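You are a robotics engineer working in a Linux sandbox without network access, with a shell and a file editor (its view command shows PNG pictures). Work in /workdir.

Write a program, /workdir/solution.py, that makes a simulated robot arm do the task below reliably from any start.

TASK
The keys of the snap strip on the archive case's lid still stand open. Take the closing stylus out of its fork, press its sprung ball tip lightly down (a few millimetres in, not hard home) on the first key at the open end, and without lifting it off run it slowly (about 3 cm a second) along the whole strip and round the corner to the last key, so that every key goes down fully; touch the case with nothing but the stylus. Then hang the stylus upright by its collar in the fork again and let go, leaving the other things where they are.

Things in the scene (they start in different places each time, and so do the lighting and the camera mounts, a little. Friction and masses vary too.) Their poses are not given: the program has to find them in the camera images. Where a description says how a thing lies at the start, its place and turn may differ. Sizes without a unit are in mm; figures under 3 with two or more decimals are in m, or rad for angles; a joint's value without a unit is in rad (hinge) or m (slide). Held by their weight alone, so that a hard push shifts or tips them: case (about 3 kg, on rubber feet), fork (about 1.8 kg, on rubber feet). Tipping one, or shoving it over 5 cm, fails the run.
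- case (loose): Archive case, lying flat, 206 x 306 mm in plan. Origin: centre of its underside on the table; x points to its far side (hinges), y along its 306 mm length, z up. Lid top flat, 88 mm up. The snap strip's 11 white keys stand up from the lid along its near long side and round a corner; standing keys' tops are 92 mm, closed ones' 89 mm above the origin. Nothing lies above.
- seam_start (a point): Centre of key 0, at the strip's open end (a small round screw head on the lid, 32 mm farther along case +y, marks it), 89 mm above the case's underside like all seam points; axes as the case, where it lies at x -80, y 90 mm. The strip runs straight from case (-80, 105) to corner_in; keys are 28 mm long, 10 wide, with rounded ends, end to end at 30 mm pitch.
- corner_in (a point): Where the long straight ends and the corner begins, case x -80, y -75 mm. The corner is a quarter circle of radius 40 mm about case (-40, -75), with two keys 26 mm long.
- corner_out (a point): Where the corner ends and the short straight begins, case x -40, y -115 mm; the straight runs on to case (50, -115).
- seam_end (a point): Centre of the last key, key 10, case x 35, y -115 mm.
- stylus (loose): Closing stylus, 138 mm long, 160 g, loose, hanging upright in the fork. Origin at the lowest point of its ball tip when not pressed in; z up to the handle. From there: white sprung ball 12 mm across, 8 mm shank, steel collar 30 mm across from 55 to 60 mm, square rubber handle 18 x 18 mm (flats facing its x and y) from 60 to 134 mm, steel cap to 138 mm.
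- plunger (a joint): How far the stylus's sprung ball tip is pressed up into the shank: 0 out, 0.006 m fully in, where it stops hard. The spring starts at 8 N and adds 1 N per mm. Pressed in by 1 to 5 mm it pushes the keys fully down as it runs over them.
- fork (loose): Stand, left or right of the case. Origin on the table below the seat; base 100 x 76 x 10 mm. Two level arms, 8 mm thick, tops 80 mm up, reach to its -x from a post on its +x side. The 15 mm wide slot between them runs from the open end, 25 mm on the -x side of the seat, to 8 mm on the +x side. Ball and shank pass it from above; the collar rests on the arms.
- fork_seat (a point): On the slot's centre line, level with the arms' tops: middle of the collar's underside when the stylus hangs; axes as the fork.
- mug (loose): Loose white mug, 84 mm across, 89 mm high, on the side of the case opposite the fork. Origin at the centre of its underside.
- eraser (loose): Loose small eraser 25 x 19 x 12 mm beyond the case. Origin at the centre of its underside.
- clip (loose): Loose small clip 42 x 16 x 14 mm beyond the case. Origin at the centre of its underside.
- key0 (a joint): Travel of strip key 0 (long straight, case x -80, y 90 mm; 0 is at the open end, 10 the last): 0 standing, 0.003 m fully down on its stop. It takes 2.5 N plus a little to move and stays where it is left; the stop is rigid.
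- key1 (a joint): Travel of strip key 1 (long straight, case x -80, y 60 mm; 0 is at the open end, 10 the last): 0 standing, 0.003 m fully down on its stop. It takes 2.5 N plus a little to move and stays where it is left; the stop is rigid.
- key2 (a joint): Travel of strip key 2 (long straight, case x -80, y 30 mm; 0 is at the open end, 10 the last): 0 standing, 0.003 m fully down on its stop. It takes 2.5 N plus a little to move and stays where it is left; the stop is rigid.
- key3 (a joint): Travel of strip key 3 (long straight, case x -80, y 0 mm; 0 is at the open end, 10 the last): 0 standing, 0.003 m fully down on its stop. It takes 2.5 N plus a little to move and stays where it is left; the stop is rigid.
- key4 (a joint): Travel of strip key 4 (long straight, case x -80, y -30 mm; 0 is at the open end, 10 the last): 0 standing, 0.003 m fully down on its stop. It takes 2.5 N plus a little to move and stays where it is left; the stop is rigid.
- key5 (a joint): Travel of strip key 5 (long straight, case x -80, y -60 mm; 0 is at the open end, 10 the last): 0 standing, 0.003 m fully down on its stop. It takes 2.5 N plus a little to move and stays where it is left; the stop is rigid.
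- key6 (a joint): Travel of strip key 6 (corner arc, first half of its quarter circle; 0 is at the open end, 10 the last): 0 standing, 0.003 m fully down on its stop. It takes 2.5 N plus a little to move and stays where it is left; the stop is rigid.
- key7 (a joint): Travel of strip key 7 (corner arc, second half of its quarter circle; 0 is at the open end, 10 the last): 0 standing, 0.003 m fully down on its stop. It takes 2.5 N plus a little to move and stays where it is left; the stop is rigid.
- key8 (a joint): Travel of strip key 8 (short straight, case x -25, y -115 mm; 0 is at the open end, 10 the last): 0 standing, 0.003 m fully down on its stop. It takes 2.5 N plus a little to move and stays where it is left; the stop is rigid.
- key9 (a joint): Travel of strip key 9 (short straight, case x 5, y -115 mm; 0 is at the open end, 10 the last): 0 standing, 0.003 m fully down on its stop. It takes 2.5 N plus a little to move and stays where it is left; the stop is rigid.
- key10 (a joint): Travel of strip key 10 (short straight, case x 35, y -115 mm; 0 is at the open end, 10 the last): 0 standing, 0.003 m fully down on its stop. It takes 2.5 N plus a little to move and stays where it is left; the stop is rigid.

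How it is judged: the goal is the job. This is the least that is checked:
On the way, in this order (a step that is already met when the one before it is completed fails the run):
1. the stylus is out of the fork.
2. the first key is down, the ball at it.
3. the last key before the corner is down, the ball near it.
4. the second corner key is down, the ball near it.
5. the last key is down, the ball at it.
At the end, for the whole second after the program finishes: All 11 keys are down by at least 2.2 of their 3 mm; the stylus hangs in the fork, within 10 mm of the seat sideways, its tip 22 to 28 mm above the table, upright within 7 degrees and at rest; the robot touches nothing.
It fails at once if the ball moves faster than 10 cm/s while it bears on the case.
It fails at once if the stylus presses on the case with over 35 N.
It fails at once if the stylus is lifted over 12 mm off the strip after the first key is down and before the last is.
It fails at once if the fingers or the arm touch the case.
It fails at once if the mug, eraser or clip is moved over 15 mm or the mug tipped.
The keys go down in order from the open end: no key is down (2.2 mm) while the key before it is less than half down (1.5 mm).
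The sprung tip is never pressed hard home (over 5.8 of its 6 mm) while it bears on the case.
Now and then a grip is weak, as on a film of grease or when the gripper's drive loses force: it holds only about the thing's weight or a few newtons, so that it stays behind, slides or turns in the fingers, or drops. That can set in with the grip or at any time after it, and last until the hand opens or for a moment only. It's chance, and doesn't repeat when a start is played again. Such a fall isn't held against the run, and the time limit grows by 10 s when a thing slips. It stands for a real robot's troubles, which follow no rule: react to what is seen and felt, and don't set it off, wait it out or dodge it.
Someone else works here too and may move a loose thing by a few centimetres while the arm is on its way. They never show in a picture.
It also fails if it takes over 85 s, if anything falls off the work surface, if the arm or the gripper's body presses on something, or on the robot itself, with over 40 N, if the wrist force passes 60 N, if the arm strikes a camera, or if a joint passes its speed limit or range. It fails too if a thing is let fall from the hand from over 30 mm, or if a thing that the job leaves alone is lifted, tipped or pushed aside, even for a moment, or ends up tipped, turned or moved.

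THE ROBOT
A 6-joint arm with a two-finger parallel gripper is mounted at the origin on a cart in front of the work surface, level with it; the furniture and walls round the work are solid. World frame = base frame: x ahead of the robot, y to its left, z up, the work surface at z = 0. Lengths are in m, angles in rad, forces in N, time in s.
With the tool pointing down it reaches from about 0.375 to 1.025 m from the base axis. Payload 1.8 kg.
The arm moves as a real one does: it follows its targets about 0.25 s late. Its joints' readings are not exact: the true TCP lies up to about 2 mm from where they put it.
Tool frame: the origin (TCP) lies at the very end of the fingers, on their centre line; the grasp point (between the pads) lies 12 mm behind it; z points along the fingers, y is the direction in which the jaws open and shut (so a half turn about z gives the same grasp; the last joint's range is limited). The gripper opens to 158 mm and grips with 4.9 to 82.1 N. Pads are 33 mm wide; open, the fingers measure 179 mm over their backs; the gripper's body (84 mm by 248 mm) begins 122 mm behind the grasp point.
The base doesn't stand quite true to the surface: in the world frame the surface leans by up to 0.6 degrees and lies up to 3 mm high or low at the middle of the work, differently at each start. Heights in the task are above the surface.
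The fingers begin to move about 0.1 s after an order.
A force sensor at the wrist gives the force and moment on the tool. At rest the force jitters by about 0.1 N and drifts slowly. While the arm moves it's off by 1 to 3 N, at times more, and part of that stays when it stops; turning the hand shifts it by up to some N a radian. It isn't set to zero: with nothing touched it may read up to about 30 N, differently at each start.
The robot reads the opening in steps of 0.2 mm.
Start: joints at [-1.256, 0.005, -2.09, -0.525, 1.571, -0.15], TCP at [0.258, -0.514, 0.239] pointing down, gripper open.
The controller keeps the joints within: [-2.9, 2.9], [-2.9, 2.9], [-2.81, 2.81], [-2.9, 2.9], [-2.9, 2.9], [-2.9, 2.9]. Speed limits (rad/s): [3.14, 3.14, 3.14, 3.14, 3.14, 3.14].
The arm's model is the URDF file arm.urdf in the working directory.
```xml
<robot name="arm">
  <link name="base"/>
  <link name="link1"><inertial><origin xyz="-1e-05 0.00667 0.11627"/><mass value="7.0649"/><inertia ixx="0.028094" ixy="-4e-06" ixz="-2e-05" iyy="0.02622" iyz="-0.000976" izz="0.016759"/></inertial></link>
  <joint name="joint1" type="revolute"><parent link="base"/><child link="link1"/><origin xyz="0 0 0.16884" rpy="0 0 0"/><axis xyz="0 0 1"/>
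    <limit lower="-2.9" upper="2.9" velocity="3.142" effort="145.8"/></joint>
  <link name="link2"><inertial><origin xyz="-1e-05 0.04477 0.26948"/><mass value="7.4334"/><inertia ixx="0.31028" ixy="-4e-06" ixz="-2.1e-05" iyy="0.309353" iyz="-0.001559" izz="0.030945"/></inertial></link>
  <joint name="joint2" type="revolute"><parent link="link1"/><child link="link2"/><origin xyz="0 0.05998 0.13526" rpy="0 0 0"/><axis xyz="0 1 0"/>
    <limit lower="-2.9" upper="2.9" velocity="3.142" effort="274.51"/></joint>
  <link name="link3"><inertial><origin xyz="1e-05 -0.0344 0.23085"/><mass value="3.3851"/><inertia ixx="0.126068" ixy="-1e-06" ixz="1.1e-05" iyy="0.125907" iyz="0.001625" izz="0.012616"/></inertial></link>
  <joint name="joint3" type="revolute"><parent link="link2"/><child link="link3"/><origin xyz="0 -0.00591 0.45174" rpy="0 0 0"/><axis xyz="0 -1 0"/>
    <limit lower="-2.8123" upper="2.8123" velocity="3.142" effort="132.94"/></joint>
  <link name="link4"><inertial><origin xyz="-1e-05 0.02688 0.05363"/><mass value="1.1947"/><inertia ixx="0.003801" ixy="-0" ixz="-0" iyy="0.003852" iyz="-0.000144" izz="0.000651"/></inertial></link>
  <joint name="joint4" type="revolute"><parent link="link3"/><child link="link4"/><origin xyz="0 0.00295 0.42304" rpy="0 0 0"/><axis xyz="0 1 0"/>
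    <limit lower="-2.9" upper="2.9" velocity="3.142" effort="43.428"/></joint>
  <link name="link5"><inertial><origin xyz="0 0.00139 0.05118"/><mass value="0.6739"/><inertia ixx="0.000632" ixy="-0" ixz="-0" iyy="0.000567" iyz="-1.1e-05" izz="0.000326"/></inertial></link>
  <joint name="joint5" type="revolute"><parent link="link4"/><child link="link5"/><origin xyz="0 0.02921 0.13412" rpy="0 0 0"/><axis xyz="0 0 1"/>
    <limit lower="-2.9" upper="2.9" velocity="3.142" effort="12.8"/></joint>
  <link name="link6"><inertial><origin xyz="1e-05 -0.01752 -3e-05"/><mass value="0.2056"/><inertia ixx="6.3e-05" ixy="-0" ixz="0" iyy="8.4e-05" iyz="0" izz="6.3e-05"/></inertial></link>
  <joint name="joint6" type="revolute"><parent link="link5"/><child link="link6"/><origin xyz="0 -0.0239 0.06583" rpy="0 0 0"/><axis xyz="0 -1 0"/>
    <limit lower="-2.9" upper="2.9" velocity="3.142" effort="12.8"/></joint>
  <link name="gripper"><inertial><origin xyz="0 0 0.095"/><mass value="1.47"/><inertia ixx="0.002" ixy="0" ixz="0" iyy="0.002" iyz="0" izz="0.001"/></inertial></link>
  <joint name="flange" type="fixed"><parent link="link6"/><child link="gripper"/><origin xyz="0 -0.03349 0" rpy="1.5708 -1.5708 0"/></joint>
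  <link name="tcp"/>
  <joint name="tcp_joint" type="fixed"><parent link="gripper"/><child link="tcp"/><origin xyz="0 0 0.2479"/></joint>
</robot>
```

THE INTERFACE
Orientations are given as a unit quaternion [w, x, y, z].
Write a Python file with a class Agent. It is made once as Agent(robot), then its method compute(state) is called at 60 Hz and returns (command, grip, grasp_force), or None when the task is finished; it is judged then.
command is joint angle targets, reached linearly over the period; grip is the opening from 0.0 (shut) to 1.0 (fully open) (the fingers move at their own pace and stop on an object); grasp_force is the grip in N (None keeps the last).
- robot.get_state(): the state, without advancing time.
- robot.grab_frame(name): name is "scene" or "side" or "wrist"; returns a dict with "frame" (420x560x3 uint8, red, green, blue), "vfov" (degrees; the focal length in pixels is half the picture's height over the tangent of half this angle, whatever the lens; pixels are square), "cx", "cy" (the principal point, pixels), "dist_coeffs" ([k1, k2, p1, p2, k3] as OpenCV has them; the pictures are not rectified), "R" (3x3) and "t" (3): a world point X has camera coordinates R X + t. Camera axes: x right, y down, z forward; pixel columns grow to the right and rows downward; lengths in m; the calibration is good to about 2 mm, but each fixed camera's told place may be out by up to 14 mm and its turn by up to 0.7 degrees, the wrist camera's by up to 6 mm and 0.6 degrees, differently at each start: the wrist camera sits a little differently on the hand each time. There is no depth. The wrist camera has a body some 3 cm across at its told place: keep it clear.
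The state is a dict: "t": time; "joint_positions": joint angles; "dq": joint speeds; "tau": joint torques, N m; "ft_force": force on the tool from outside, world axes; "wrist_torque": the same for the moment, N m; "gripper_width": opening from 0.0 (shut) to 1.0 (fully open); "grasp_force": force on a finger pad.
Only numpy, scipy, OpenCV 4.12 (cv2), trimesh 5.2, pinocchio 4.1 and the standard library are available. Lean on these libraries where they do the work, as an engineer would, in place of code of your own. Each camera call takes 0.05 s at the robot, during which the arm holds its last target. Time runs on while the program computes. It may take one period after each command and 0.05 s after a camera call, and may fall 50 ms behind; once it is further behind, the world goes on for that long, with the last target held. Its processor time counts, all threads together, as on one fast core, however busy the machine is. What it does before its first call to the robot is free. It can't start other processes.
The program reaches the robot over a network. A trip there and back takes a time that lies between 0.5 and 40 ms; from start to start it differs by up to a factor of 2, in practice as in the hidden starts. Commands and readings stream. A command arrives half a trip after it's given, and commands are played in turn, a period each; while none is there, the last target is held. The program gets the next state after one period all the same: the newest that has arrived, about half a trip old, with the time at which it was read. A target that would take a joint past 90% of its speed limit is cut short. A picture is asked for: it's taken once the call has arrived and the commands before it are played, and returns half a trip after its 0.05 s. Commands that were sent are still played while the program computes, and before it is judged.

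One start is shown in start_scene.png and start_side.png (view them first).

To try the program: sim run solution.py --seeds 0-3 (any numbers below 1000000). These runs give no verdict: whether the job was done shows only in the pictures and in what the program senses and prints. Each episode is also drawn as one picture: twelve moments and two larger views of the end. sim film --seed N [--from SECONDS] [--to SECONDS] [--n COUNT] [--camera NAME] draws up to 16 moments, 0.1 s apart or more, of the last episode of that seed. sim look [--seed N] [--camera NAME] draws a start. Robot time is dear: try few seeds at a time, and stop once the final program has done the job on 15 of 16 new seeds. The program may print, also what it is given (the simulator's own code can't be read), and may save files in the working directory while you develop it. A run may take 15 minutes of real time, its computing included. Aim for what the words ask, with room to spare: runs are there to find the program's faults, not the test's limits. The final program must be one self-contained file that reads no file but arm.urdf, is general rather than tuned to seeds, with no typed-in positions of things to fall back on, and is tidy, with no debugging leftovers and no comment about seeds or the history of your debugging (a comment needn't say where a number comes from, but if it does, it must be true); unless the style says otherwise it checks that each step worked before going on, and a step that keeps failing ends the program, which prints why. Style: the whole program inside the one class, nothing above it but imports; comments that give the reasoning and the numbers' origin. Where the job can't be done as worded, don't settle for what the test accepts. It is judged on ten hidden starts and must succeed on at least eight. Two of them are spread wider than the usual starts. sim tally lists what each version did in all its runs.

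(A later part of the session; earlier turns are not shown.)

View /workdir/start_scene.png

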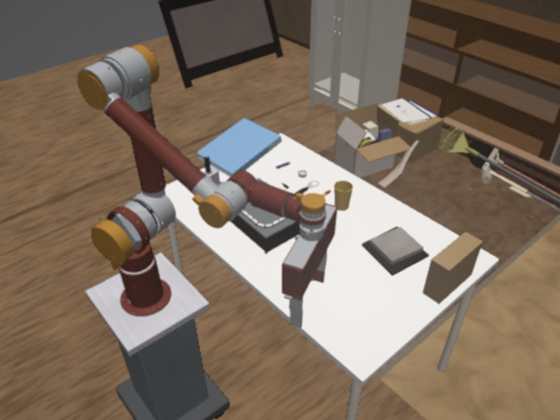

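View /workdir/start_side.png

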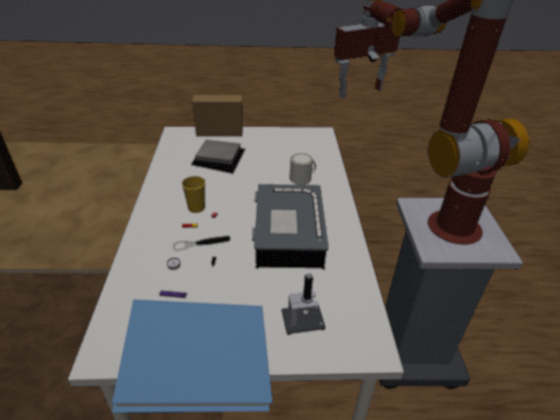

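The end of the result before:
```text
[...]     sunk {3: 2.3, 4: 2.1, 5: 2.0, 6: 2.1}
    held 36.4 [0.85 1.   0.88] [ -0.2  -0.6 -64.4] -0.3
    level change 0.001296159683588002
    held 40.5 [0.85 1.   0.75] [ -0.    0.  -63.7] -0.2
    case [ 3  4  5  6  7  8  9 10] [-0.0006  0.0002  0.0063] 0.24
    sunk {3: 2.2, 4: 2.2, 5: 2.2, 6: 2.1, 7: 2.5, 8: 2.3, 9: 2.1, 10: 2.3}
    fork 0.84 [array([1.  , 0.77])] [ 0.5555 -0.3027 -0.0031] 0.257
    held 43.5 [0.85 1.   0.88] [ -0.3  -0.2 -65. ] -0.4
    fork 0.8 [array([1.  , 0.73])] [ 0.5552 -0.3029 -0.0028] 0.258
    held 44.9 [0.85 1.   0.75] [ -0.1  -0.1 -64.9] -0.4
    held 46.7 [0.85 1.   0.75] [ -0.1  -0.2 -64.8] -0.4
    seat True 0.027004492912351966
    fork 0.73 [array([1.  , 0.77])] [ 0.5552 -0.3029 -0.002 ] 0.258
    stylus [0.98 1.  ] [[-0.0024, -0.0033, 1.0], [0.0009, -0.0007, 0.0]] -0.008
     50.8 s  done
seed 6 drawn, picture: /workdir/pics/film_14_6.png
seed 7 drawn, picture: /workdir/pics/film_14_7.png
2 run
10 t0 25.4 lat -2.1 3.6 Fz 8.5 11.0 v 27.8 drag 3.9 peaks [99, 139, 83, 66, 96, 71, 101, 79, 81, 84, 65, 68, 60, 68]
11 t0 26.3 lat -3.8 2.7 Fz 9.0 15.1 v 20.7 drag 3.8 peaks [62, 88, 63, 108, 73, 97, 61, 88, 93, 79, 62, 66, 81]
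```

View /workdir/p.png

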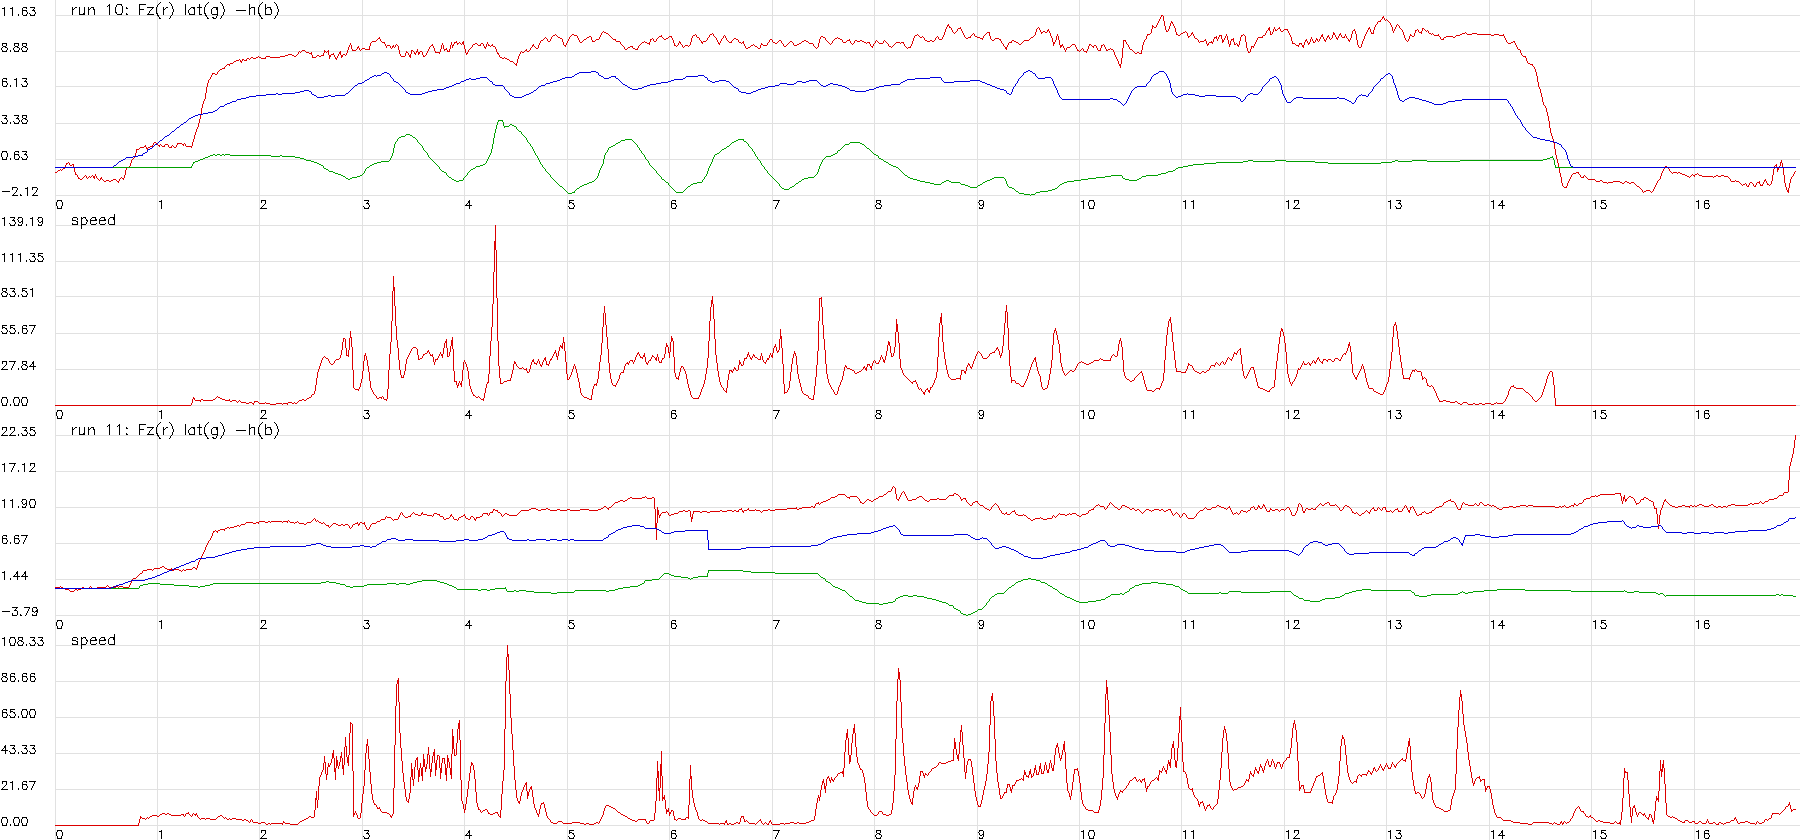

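```bash
cd /workdir; python3 - <<'E'
s=open('solution.py').read()
def rep(a,b,new):
    global s
    i=s.index(a);j=s.index(b,i) if b else len(s);s=s[:i]+new+s[j:]
def sub(a,b):
    global s
    assert s.count(a)==1,a
    s=s.replace(a,b)
sub("\n    CATCH_UP = np.array([1.5, 1.5, 1.5, 1.2, 0.2, 1.5])","")
sub("390.0, 120.0,","390.0, 130.0,")
rep("        self.integral = np.clip(","        J = pin","")
sub("        self.trim = self.integral +","""        error = self.expected - self.state["joint_positions"]
        if abs(torque[4]) < 0.6:
            error[4] = -self.integral[4]
        self.integral = np.clip(self.integral + 1.5 * self.DT * error, -0.025, 0.025)
        self.trim = self.integral +""")
sub("DEPTH = 0.0022\n    PRESS = 10.2","DEPTH = 0.0017\n    PRESS = 9.7")
sub("if np.abs(now - before).max() < 1.8:","if np.abs(now - before)[:, 1].max() < 2.0:")
sub("(0.10, 0.028, 0.005)","(0.10, 0.03, 0.008)")
sub("""self.feel_down(0.013)), self.target[2, 3] - self.fork[2, 3] - 0.085)
""","""self.feel_down(0.014)), self.target[2, 3] - self.fork[2, 3] - 0.085)
            self.hanging_z = self.target[2, 3] - self.COLLAR_TOP
""")
sub("drop = self.fork[2, 3] + self.HANG + 0.004 -","drop = self.hanging_z + 0.004 -")
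sub("[2, 3] - self.DEPTH\n        print('knee', round(self.level + self.DEPTH, 4), round(height, 4), self.state['t'])\n        yield from self.carry(self.over(s, min(self.level, height)), settle=False)",
"[2, 3] - 0.001 * (self.PRESS - max(self.push(), 8.0))\n        print('knee', round(self.level + self.DEPTH, 4), round(height, 4), self.state['t'])\n        yield from self.carry(self.over(s, self.level), settle=False)")
rep("    def pace(","    def stroke",'''    def pace(self, s):
        joints = (self.KEY_AT[1:] + self.KEY_AT[:-1]) / 2 + 0.006
        slowest = np.where(joints < self.LONG, 0.009, 0.015)
        return 0.035 - ((0.035 - slowest) * np.exp(-((s - joints) / 0.004) ** 2)).max()

''')
sub("        start, level, aside = s, self.level, 0.0\n","        level = self.level\n")
sub("            limit, weave = self.pace(s)\n","")
sub("self.DT, limit,","self.DT, self.pace(s),")
sub("self.pose(x=weave * min((s - start) / 0.005, 1), z=self.level)","self.pose(z=self.level)")
sub("self.level += 0.6 * self.DT","self.level += 0.8 * self.DT")
sub("self.KEY_AT[[2, 5, 8]] if","self.KEY_AT[[2, 5, 8]] + 0.003 if")
open('solution.py','w').write(s)
E
cat > t8.py <<'E'
from lib import *
import sys
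for n in map(int,sys.argv[1:]):
    D=load(n);V=[v for v in D['views'] if v['held'] is not None][-1];a,_=at(V)
    P=np.array([(np.linalg.inv(a.fork)@l['hand']@a.held)[:3,3]*1e3 for l in D['log'] if V['t']-2<l['t']<V['t']+3.5]);print(n);print(P[::20].T.round(1))
E
python3 t8.py 4 11; python3 chk.py && cat solution.py tail.py > dev.py && sim run dev.py --seeds 8-10 | grep -v -e '^    fork' -e '^    case' | cut -c1-260; python3 pl3.py 12 13 14
```

View /workdir/p.png

```text
4
[[-47.2 -44.7 -43.4 -22.5  -4.4  -0.3  -0.3   1.1   0.2   0.5   1.2  -0.2  -0.6  -2.7  -0.5  -0.6]
 [  2.5   0.1  -1.9   0.9   0.   -0.1  -0.3   0.9   0.1   0.4   1.1  -0.4  -0.4  -2.9  -0.8  -1. ]
 [ 40.4  36.9  35.1  37.5  37.   37.   35.7  29.9  27.1  25.8  25.7  24.5  24.9  55.1 116.  124. ]]
11
[[-45.5 -44.8 -37.7 -14.9  -1.7  -0.2  -0.8   0.5   0.1   0.    1.    0.8  -0.1  -4.6  -1.5  -1.6]
 [  2.8   0.4  -0.5   0.2  -0.    0.   -0.5   0.3   0.   -0.    0.7   0.4  -0.1  -3.4  -1.   -1.1]
 [ 39.   36.9  35.8  36.9  36.9  37.   32.   29.6  29.1  27.9  27.5  27.2  26.6  32.4  98.4 123.9]]
undefined set() unused ['SHORT', 'compute']
seed 8: ran (56.22 s, 1.65 s of it while the program computed)
  peaks (forces smoothed over 0.04 s; joint_speed as a share of its limit): {'wrist_N': 10.77, 'joint_speed': 0.63}; upsets: ['case was moved 16 mm at 22.9 s']
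  printed:
    d/r013.pkl
    cal 0.19288247058572616 [ 0.0031  0.0007  0.0014  0.0048 -0.0056 -0.0016 -0.0009  0.0004  0.0014
     -0.      0.0045  0.0058  0.0027] [ 5.32858784e-01  6.67065044e-02 -4.66244231e-05] -0.1666035608857862
    stylus [1. 1.] [[0.0043, 0.002, 1.0], [-0.0009, -0.0002, 0.0]] -0.024
    stylus [1.  0.9] [[0.004, 0.0011, 1.0], [-0.0011, -0.0002, 0.0]] -0.029
    stylus [1.   0.82] [[-0.0009, 0.0004, 1.0], [-0.0008, -0.0002, 0.0]] -0.029
    collar True 0.002603796614018869
    held 18.9 [0.85 1.   0.75] [  0.3   0.4 -62.5] 0.2
    held 19.6 [0.88 1.   0.75] [ -0.2   0.  -65.7] -0.2
    held 23.9 [0.88 1.   0.75] [ -0.1   0.1 -65.8] -0.2
    held 24.7 [0.88 1.   0.75] [ -0.1   0.1 -65.5] -0.2
    knee -0.0045 -0.0064 28.125
    held 28.7 [0.88 1.   0.75] [ -0.3   0.1 -65.9] -0.1
    push 9.03822943935872 60.00010550022125
    sunk {0: 2.7}
    held 31.5 [0.88 1.   0.88] [ -0.   -0.6 -65.1] -0.1
    sunk {0: 2.4, 1: 2.6, 2: 2.6, 3: 2.4}
    held 35.2 [0.88 1.   0.88] [ -0.1  -0.6 -65.5] -0.2
    sunk {3: 2.4, 4: 2.4, 5: 2.5, 6: 2.3}
    held 38.6 [0.88 1.   0.88] [ -0.   -0.6 -64.7] -0.0
    level change 0.0012165755451834029
    held 42.9 [0.88 1.   0.75] [ -0.2   0.1 -65.4] -0.1
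    sunk {3: 2.6, 4: 2.4, 5: 2.2, 6: 2.3, 7: 2.4, 8: 2.3, 9: 2.5, 10: 2.2}
    held 46.4 [1.   1.   0.75] [ -0.2   0.  -66.1] -0.2
    held 47.8 [1.   1.   0.75] [ -0.2   0.1 -66.5] -0.2
    held 49.7 [0.88 1.   0.75] [ -0.1   0.1 -65.5] -0.2
    seat True 0.02700724552521341
    stylus [0.98 1.  ] [[0.0041, 0.0009, 1.0], [0.0001, -0.0015, 0.0]] -0.015
     54.5 s  done
seed 9: ran (77.98 s, 2.09 s of it while the program computed)
  peaks (forces smoothed over 0.04 s; joint_speed as a share of its limit): {'wrist_N': 12.33, 'joint_speed': 0.64}; upsets: ['case was moved 22 mm at 26.6 s']
  printed:
    d/r012.pkl
    cal 0.2046568325238091 [-0.0014  0.003   0.0025  0.0017 -0.004   0.0052 -0.0006 -0.0039 -0.0013
     -0.0004  0.0004  0.0056 -0.0043] [ 5.65857196e-01  5.85131796e-02 -3.93488619e-04] 0.10821207036986613
    stylus [0.98 1.  ] [[0.005, -0.0021, 1.0], [-0.0005, -0.0, 0.0]] -0.04
    stylus [1.  0.9] [[0.0039, -0.0027, 1.0], [-0.0006, -0.0, 0.0]] -0.046
    stylus [1.   0.91] [[0.0052, -0.0013, 1.0], [-0.0011, -0.0002, 0.0]] -0.047
    collar True 0.002377571252903596
    held 20.7 [0.91 1.   0.75] [ -1.    0.4 -62.5] 0.7
    held 21.5 [0.91 1.   0.62] [ -1.1   0.3 -63.3] 0.6
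    held 24.4 [0.91 1.   0.75] [ -1.    0.3 -63.2] 0.6
    knee -0.0048 -0.0072 28.3167
    held 28.9 [0.91 1.   0.75] [ -1.5   0.3 -63. ] 1.0
    push 8.282652978968937 59.993484020233154
    sunk {}
    held 31.6 [0.91 1.   0.75] [ -1.   -0.1 -62.5] 0.7
    sunk {0: 0.2, 1: 0.4, 2: 0.6, 3: 2.4}
    held 35.4 [0.91 1.   0.75] [ -1.1  -0.2 -62.7] 0.7
    sunk {3: 2.3, 4: 2.4, 5: 2.5, 6: 2.4}
    held 38.7 [0.88 1.   0.75] [ -0.9  -0.7 -65.5] -0.1
    level change 0.0012576606529887133
    held 42.8 [0.88 1.   0.75] [ -1.   -0.2 -66.1] -0.1
    sunk {3: 2.4, 4: 2.2, 5: 2.4, 6: 2.5, 7: 2.5, 8: 2.8, 9: 2.4, 10: 2.8}
     43.8 s  keys [0 1 2] are not seen down
    held 46.5 [0.91 1.   0.75] [ -1.    0.4 -62.8] 0.7
    knee -0.0038 -0.0058 49.725
    held 50.3 [0.91 1.   0.75] [ -1.4   0.4 -62.4] 1.0
    push 8.558141151959052 59.99484837055206
    sunk {0: 2.5}
    held 53.1 [0.91 1.   0.75] [ -1.1  -0.2 -62.8] 0.7
    sunk {0: 2.3, 1: 2.7, 2: 2.4, 3: 2.7}
    held 56.9 [0.91 1.   0.75] [ -1.   -0.1 -62.6] 0.7
    sunk {3: 2.3, 4: 2.3, 5: 2.6, 6: 2.4}
    held 60.2 [0.91 1.   0.75] [ -1.   -0.7 -65.9] -0.1
    level change 0.0003379743863702739
    held 64.5 [0.88 1.   0.75] [ -1.   -0.2 -66.2] -0.2
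    sunk {3: 2.6, 4: 2.5, 5: 2.4, 6: 2.4, 7: 2.5, 8: 2.4, 9: 2.9, 10: 2.4}
    held 68.5 [1.   0.9  0.75] [ -0.9   0.5 -61.9] 0.7
    held 69.9 [1.   1.   0.75] [ -0.9   0.4 -62.3] 0.7
    held 71.8 [0.91 1.   0.75] [ -1.1   0.3 -63. ] 0.7
    seat True 0.027604855281980756
    stylus [0.98 1.  ] [[0.005, 0.0019, 1.0], [0.0011, -0.0005, 0.0]] -0.008
     76.2 s  done
seed 10: ran (55.63 s, 1.8 s of it while the program computed)
  peaks (forces smoothed over 0.04 s; joint_speed as a share of its limit): {'wrist_N': 11.88, 'joint_speed': 0.65}
  printed:
    d/r014.pkl
    cal 0.16461688894463655 [ 0.0039  0.0016 -0.0027  0.0072  0.0032  0.0038 -0.0022  0.0051  0.0003
      0.0022  0.0103  0.0072 -0.0054] [ 0.52371431 -0.00381471  0.00215768] -0.13637382928016376
    stylus [1. 1.] [[0.0104, -0.0043, 0.9999], [-0.001, -0.0001, 0.0]] -0.034
    stylus [1.   0.86] [[0.007, -0.0046, 1.0], [-0.0008, -0.0001, 0.0]] -0.038
    stylus [1.   0.88] [[0.0049, -0.0055, 1.0], [-0.0009, -0.0001, 0.0]] -0.033
    collar True 0.002752029174404952
    held 20.6 [0.82 1.   0.88] [  0.5  -0.1 -62.5] 0.4
    held 21.4 [0.84 1.   0.88] [  0.1  -0.5 -66.2] -0.1
    held 24.5 [0.88 1.   0.75] [  0.1  -0.4 -65.9] -0.0
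    knee -0.0046 -0.0064 27.8333
    held 28.4 [0.88 1.   0.75] [ -0.1  -0.4 -65.3] 0.2
    push 8.74857889968678 59.97181053628992
    sunk {0: 2.4}
    held 31.1 [0.88 1.   0.75] [  0.1  -0.8 -65.4] 0.1
    sunk {0: 2.4, 1: 2.6, 2: 2.7, 3: 2.5}
    held 34.9 [0.88 1.   0.88] [  0.1  -0.8 -65.5] 0.1
    sunk {3: 2.4, 4: 2.1, 5: 2.2, 6: 2.3}
    held 38.2 [0.88 1.   0.88] [  0.1  -0.8 -65.7] -0.0
    level change 0.0014402121756997193
    held 42.2 [0.88 1.   0.75] [  0.1  -0.4 -66.1] -0.1
    sunk {3: 2.6, 4: 2.4, 5: 1.9, 6: 2.2, 7: 2.4, 8: 2.4, 9: 2.6, 10: 2.5}
    held 46.0 [0.88 1.   0.75] [  0.1  -0.4 -66.1] -0.0
    held 47.5 [0.84 1.   0.88] [  0.1  -0.5 -66.3] -0.1
    held 49.4 [0.88 1.   0.75] [  0.1  -0.4 -66.2] -0.0
    seat True 0.027349005929273744
    stylus [1. 1.] [[0.0091, -0.0039, 1.0], [0.0003, 0.001, 0.0]] 0.021
     53.9 s  done
seed 8 drawn, picture: /workdir/pics/film_17_8.png
seed 9 drawn, picture: /workdir/pics/film_17_9.png
seed 10 drawn, picture: /workdir/pics/film_17_10.png
3 run
12 t0 26.8 lat -1.6 18.6 Fz 8.8 12.0 v 25.8 drag 3.9 peaks [63, 102, 78, 89, 79, 71, 58, 71, 58, 67, 67]
13 t0 26.6 lat -1.1 1.1 Fz 9.0 10.7 v 25.8 drag 3.3 peaks [62, 80, 70, 70, 68, 70, 65, 81, 64, 87, 82, 73, 79, 60, 64, 61]
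14 t0 26.3 lat -1.4 1.0 Fz 9.4 10.8 v 25.9 drag 3.9 peaks [69, 95, 60, 83, 74, 88, 80, 68, 82, 83, 68, 71, 74, 72, 66]
```

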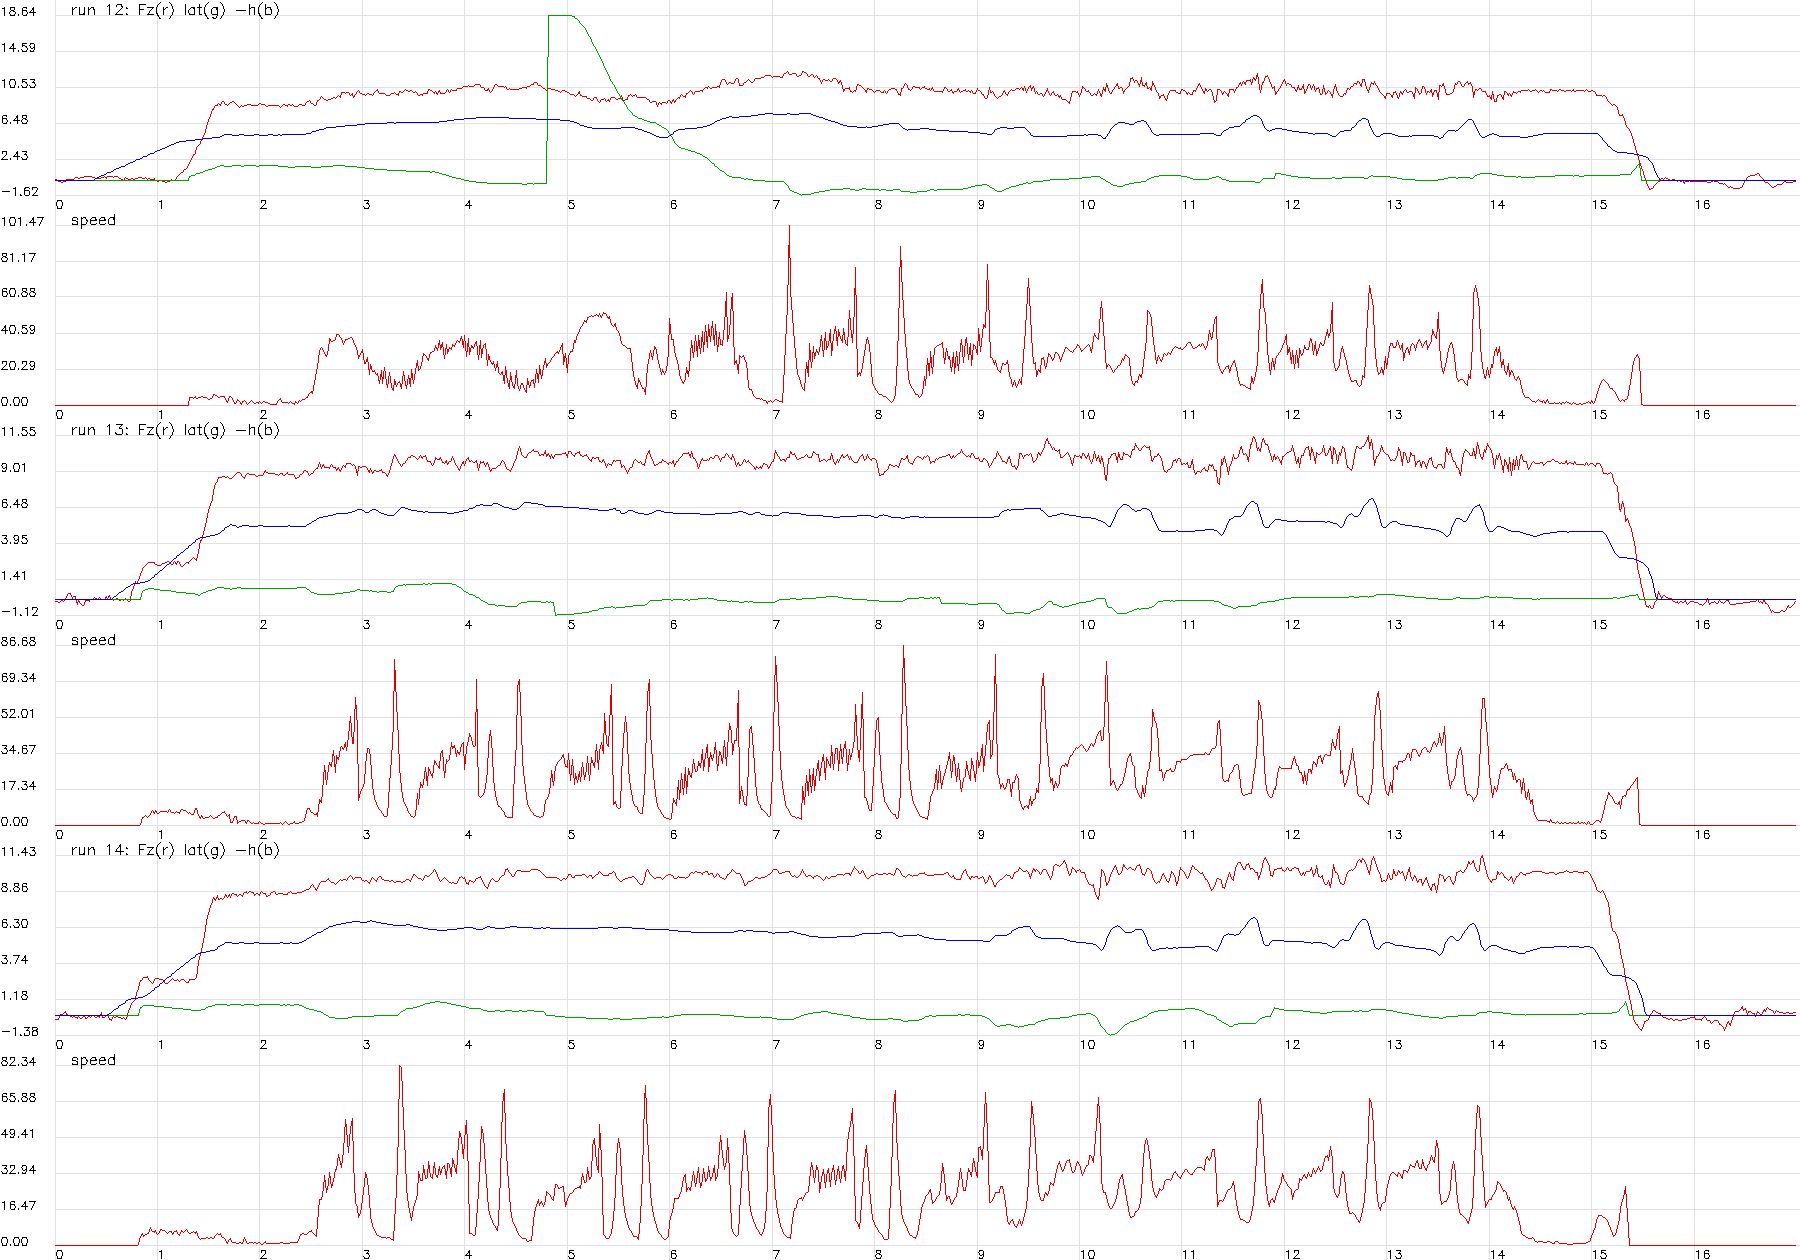

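```bash
cd /workdir; cat > t9.py <<'E'
from lib import *
import sys,pinocchio as pin
from scipy.signal import find_peaks
for n in map(int,sys.argv[1:]):
    D=load(n);L=D['log'];t=np.array([l['t'] for l in L]);v=[v for v in D['views'] if v['held'] is not None and v['t']>30][0];a,_=at(v);T=np.linalg.inv(a.case@a.strip(0))
    sy=lambda H:-(T@H@a.held)[1,3]*1e3
    S=np.array([sy(l['hand']) for l in L]);E=np.array([sy(a.fk(l['expected'])) for l in L]);Z=np.array([(T@l['hand']@a.held)[2,3] for l in L]);W=[]
    for l in L:
        J=pin.computeFrameJacobian(a.model,a.data,l['joint_positions'],a.tcp,pin.LOCAL_WORLD_ALIGNED);u=J@l['dq'];W.append(np.linalg.norm(u[:3]+np.cross(u[3:],l['hand'][:3,:3]@a.held[:3,3]))*1e3)
    print(n)
    for i in find_peaks(W,height=55,distance=8)[0]:
        if -.012<Z[i]<-.003 and 5<S[i]<160 and 25<t[i]<40: print('  dq %.0f fd %.0f ball %.1f exp %.1f vexp %.0f'%(W[i],np.diff(S[i-2:i+3]).max()*60,S[i],E[i],(E[i]-E[i-2])*30))
E
python3 t9.py 13 14; sed -n '/def take/,$p' solution.py
```

```text
13
  dq 62 fd 66 ball 11.8 exp 12.8 vexp 32
  dq 80 fd 72 ball 19.9 exp 20.4 vexp 12
  dq 70 fd 50 ball 42.3 exp 41.1 vexp 34
  dq 70 fd 72 ball 50.8 exp 50.2 vexp 12
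  dq 68 fd 64 ball 72.7 exp 72.0 vexp 33
  dq 70 fd 73 ball 80.7 exp 80.2 vexp 13
  dq 65 fd 58 ball 102.7 exp 102.2 vexp 34
  dq 81 fd 75 ball 109.9 exp 110.3 vexp 13
  dq 64 fd 55 ball 132.3 exp 131.7 vexp 34
  dq 87 fd 80 ball 139.9 exp 140.5 vexp 12
14
  dq 69 fd 58 ball 9.6 exp 12.8 vexp 32
  dq 95 fd 85 ball 20.5 exp 22.3 vexp 13
  dq 60 fd 66 ball 43.0 exp 41.1 vexp 34
  dq 56 fd 56 ball 45.8 exp 45.7 vexp 27
  dq 83 fd 76 ball 50.5 exp 49.4 vexp 14
  dq 74 fd 54 ball 72.5 exp 71.4 vexp 34
  dq 88 fd 76 ball 80.2 exp 80.8 vexp 12
  dq 58 fd 51 ball 102.5 exp 102.2 vexp 34
  dq 80 fd 72 ball 110.5 exp 110.7 vexp 12
  dq 68 fd 73 ball 132.0 exp 131.1 vexp 34
  dq 82 fd 74 ball 140.1 exp 140.5 vexp 12
    def take(self):
        for _ in range(4):
            yield from self.reach_stylus()
            self.opening = 0.024
            yield from self.wait(0.2)
            print('collar', (yield from self.feel_down(0.014)), self.target[2, 3] - self.fork[2, 3] - 0.085)
            self.hanging_z = self.target[2, 3] - self.COLLAR_TOP
            yield from self.move(self.pose(z=self.COLLAR_GAP) @ self.target)
            yield from self.jaws(0.0)
            self.held = self.DOWN @ self.pose(z=-self.COLLAR_TOP - self.COLLAR_GAP)
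            self.held = self.fit_held(self.look(), slide=0.0) if 0.015 < self.width() < 0.0195 else None
            if self.held is not None:
                grasp = self.target
                free = yield from self.move(self.pose(z=0.012) @ grasp, speed=0.04, guard=10)
                if free and not self.slipped(self.look()) and self.gripping():
                    break
                yield from self.seat()
            self.say("the grip did not hold; gripping again")
            yield from self.jaws(0.06)
            self.held = None
        else:
            raise self.Stop("the stylus will not stay in the fingers")
        mouth = self.fork[:3, 0] * -0.038
        yield from self.move(self.pose(*mouth) @ self.target, speed=0.06, settle=False)
        yield from self.move(self.pose(z=0.075) @ self.target, settle=False)

    def gripping(self):
        return self.state["grasp_force"] > 0.5 * self.GRIP_FORCE

    def carry(self, stylus, **how):
        return (yield from self.move(stylus @ np.linalg.inv(self.held), **how))

    def over(self, s, height):
        return self.case @ self.strip(s) @ self.pose(z=height)

    def hover(self, s):
        for _ in range(5):
            yield from self.carry(self.over(s, 0.014) @ self.pose(x=-0.012))
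            before = self.over(s, 0)
            view = self.look()
            moved = self.slipped(view)
            if self.update_case(view) is None:
                yield from self.carry(self.case @ self.pose(-0.11, 0.0, self.KEY_UP + 0.04))
                self.update_case(self.look())
            elif not moved and np.linalg.norm((self.over(s, 0) - before)[:3, 3]) < 0.004:
                return
        raise self.Stop("could not bring the ball over the strip")

    def push(self):
        return self.force()[2] - self.zero[2]

    def press(self, s):
        height = (np.linalg.inv(self.over(s, 0)) @ self.target @ self.held)[2, 3]
        while self.push() < 7.0:
            height -= 0.005 * self.DT
            if self.preload is None and self.push() > 1.5:
                self.begin_contact()
            self.command(self.over(s, height) @ np.linalg.inv(self.held))
            yield
            if height < -0.013:
                if not self.slipped(self.look()):
                    raise self.Stop("the ball does not meet the strip")
                self.weak = True
                height = (np.linalg.inv(self.over(s, 0)) @ self.target @ self.held)[2, 3]
        if self.preload is None:
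            self.begin_contact()
        self.level = (np.linalg.inv(self.over(s, 0)) @ self.hand() @ self.held)[2, 3] - 0.001 * (self.PRESS - max(self.push(), 8.0))
        print('knee', round(self.level + self.DEPTH, 4), round(height, 4), self.state['t'])
        yield from self.carry(self.over(s, self.level), settle=False)
        yield from self.wait(0.35)

    def engage(self, s):
        for _ in range(4):
            yield from self.press(s)
            pressed = self.target
            if self.slipped(self.look()):
                self.weak = True
                self.level = (np.linalg.inv(self.over(s, 0)) @ pressed @ self.held)[2, 3]
            print('push', self.push(), self.state['grasp_force'])
            if self.push() < 7.0:
                continue
            if self.weak or not self.gripping():
                yield from self.regrip()
                continue
            return
        raise self.Stop("the stylus will not stay pressed on the strip")

    def regrip(self):
        self.say("gripping afresh")
        self.weak = False
        if (self.DOWN @ self.held)[2, 3] < -self.COLLAR_TOP - 0.005:
            return
        yield from self.jaws(0.0225)
        yield from self.jaws(0.0)
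        self.slipped(self.look())

    def pace(self, s):
        joints = (self.KEY_AT[1:] + self.KEY_AT[:-1]) / 2 + 0.006
        slowest = np.where(joints < self.LONG, 0.009, 0.015)
        return 0.035 - ((0.035 - slowest) * np.exp(-((s - joints) / 0.004) ** 2)).max()

    def stroke(self, s, end):
        speed, drag, case = 0.0, 3.5, self.case
        level = self.level
        looks = [at for at in self.KEY_AT[[2, 5, 8]] + 0.003 if at > s]
        while s < end:
            speed = min(speed + 0.15 * self.DT, self.pace(s), np.sqrt(0.2 * (end - s)) + 0.002)
            s += speed * self.DT
            case = case @ pin.exp6(pin.log6(np.linalg.inv(case) @ self.case) * (self.DT / 0.5)).homogeneous
            stylus = case @ self.strip(s) @ self.pose(z=self.level)
            ahead = -stylus[:3, 1]
            self.load += (-drag * ahead - self.load) * self.DT / 0.15
            drag += (np.clip(-(self.force() - self.zero) @ ahead, 1, 7) - drag) * self.DT / 2.0
            excess = self.force(20)[2] - self.zero[2] - self.PRESS
            self.level += 0.8 * self.DT * (0.001 * excess - 0.3 * (self.level - level))
            self.command(stylus @ np.linalg.inv(self.held))
            yield
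            trouble = self.force(6)[2] - self.zero[2] < 6.0 or not self.gripping()
            if looks and s > looks[0]:
                looks.pop(0)
                view = self.look()
                self.check_keys(view, s)
                trouble |= self.slipped(view)
            if trouble:
                self.weak = True
                break
        yield from self.wait(0.2)
        self.load = np.zeros(3)
        yield from self.wait(0.4)
        print('level change', self.level - level)
        return s

    def lift_off(self, s):
        yield from self.carry(self.over(s, self.level + self.DEPTH + 0.002), speed=0.01, settle=False)
        self.preload = None
        yield from self.carry(self.over(s, self.level + self.DEPTH + 0.007), speed=0.02)

    def close_strip(self):
        end, s = self.KEY_AT[-1], 0.0
        for _ in range(2):
            yield from self.hover(s)
            yield from self.carry(self.over(s, 0.005), speed=0.03)
            self.zero, self.weak = self.force(8), False
            for _ in range(6):
                yield from self.engage(s)
                if s < end:
                    s = yield from self.stroke(s, end)
                if self.weak or self.push() < 7.0:
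                    self.say("the ball lost its pressure")
                    self.slipped(self.look())
                    continue
                yield from self.lift_off(s)
                self.weak = self.slipped(self.look())
                if not self.weak:
                    break
            else:
                raise self.Stop("the stylus keeps slipping")
            yield from self.carry(self.over(s, 0.014) @ self.pose(x=-0.012), speed=0.05)
            self.check_keys(self.look())
            if self.closed.all():
                return
            self.say(f"keys {np.flatnonzero(~self.closed)} are not seen down")
            s = self.KEY_AT[self.closed.argmin()]
        raise self.Stop("not all keys went down")

    def seat(self):
        drop = self.hanging_z + 0.004 - (self.target @ self.held)[2, 3]
        yield from self.move(self.pose(z=min(drop, 0)) @ self.target, speed=0.03)
        felt = yield from self.feel_down(0.011)
        print('seat', felt, (self.hand() @ self.held)[2, 3] - self.fork[2, 3])
        yield from self.wait(0.25)

    def hang(self):
        yield from self.carry(self.fork @ self.pose(-0.05, 0, 0.112))
        for _ in range(5):
            view = yield from self.locate_fork()
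            self.slipped(view)
            mouth = self.fork @ self.pose(-0.045, 0, self.HANG + 0.012)
            tip = self.target @ self.held
            if np.linalg.norm((tip - mouth)[:3, 3]) < 0.002:
                if (yield from self.carry(self.fork @ self.pose(z=self.HANG + 0.012), speed=0.04, guard=6)):
                    break
                yield from self.carry(mouth, speed=0.04)
                continue
            if np.linalg.norm((tip - mouth)[:2, 3]) > 0.01:
                yield from self.carry(self.pose(z=tip[2, 3] - mouth[2, 3]) @ mouth, speed=0.1, settle=False)
            yield from self.carry(mouth, speed=0.1, guard=8)
        else:
            raise self.Stop("could not bring the stylus into the fork")
        self.slipped(self.look())
        yield from self.seat()
        yield from self.jaws(0.07)
        self.held = None
        yield from self.move(self.pose(z=0.1) @ self.target, speed=0.15)
        view = yield from self.locate_fork()
        self.fit_hanging(view)

    def job(self):
        yield from self.survey()
        yield from self.take()
        yield from self.close_strip()
        yield from self.hang()
        self.say("done")
```

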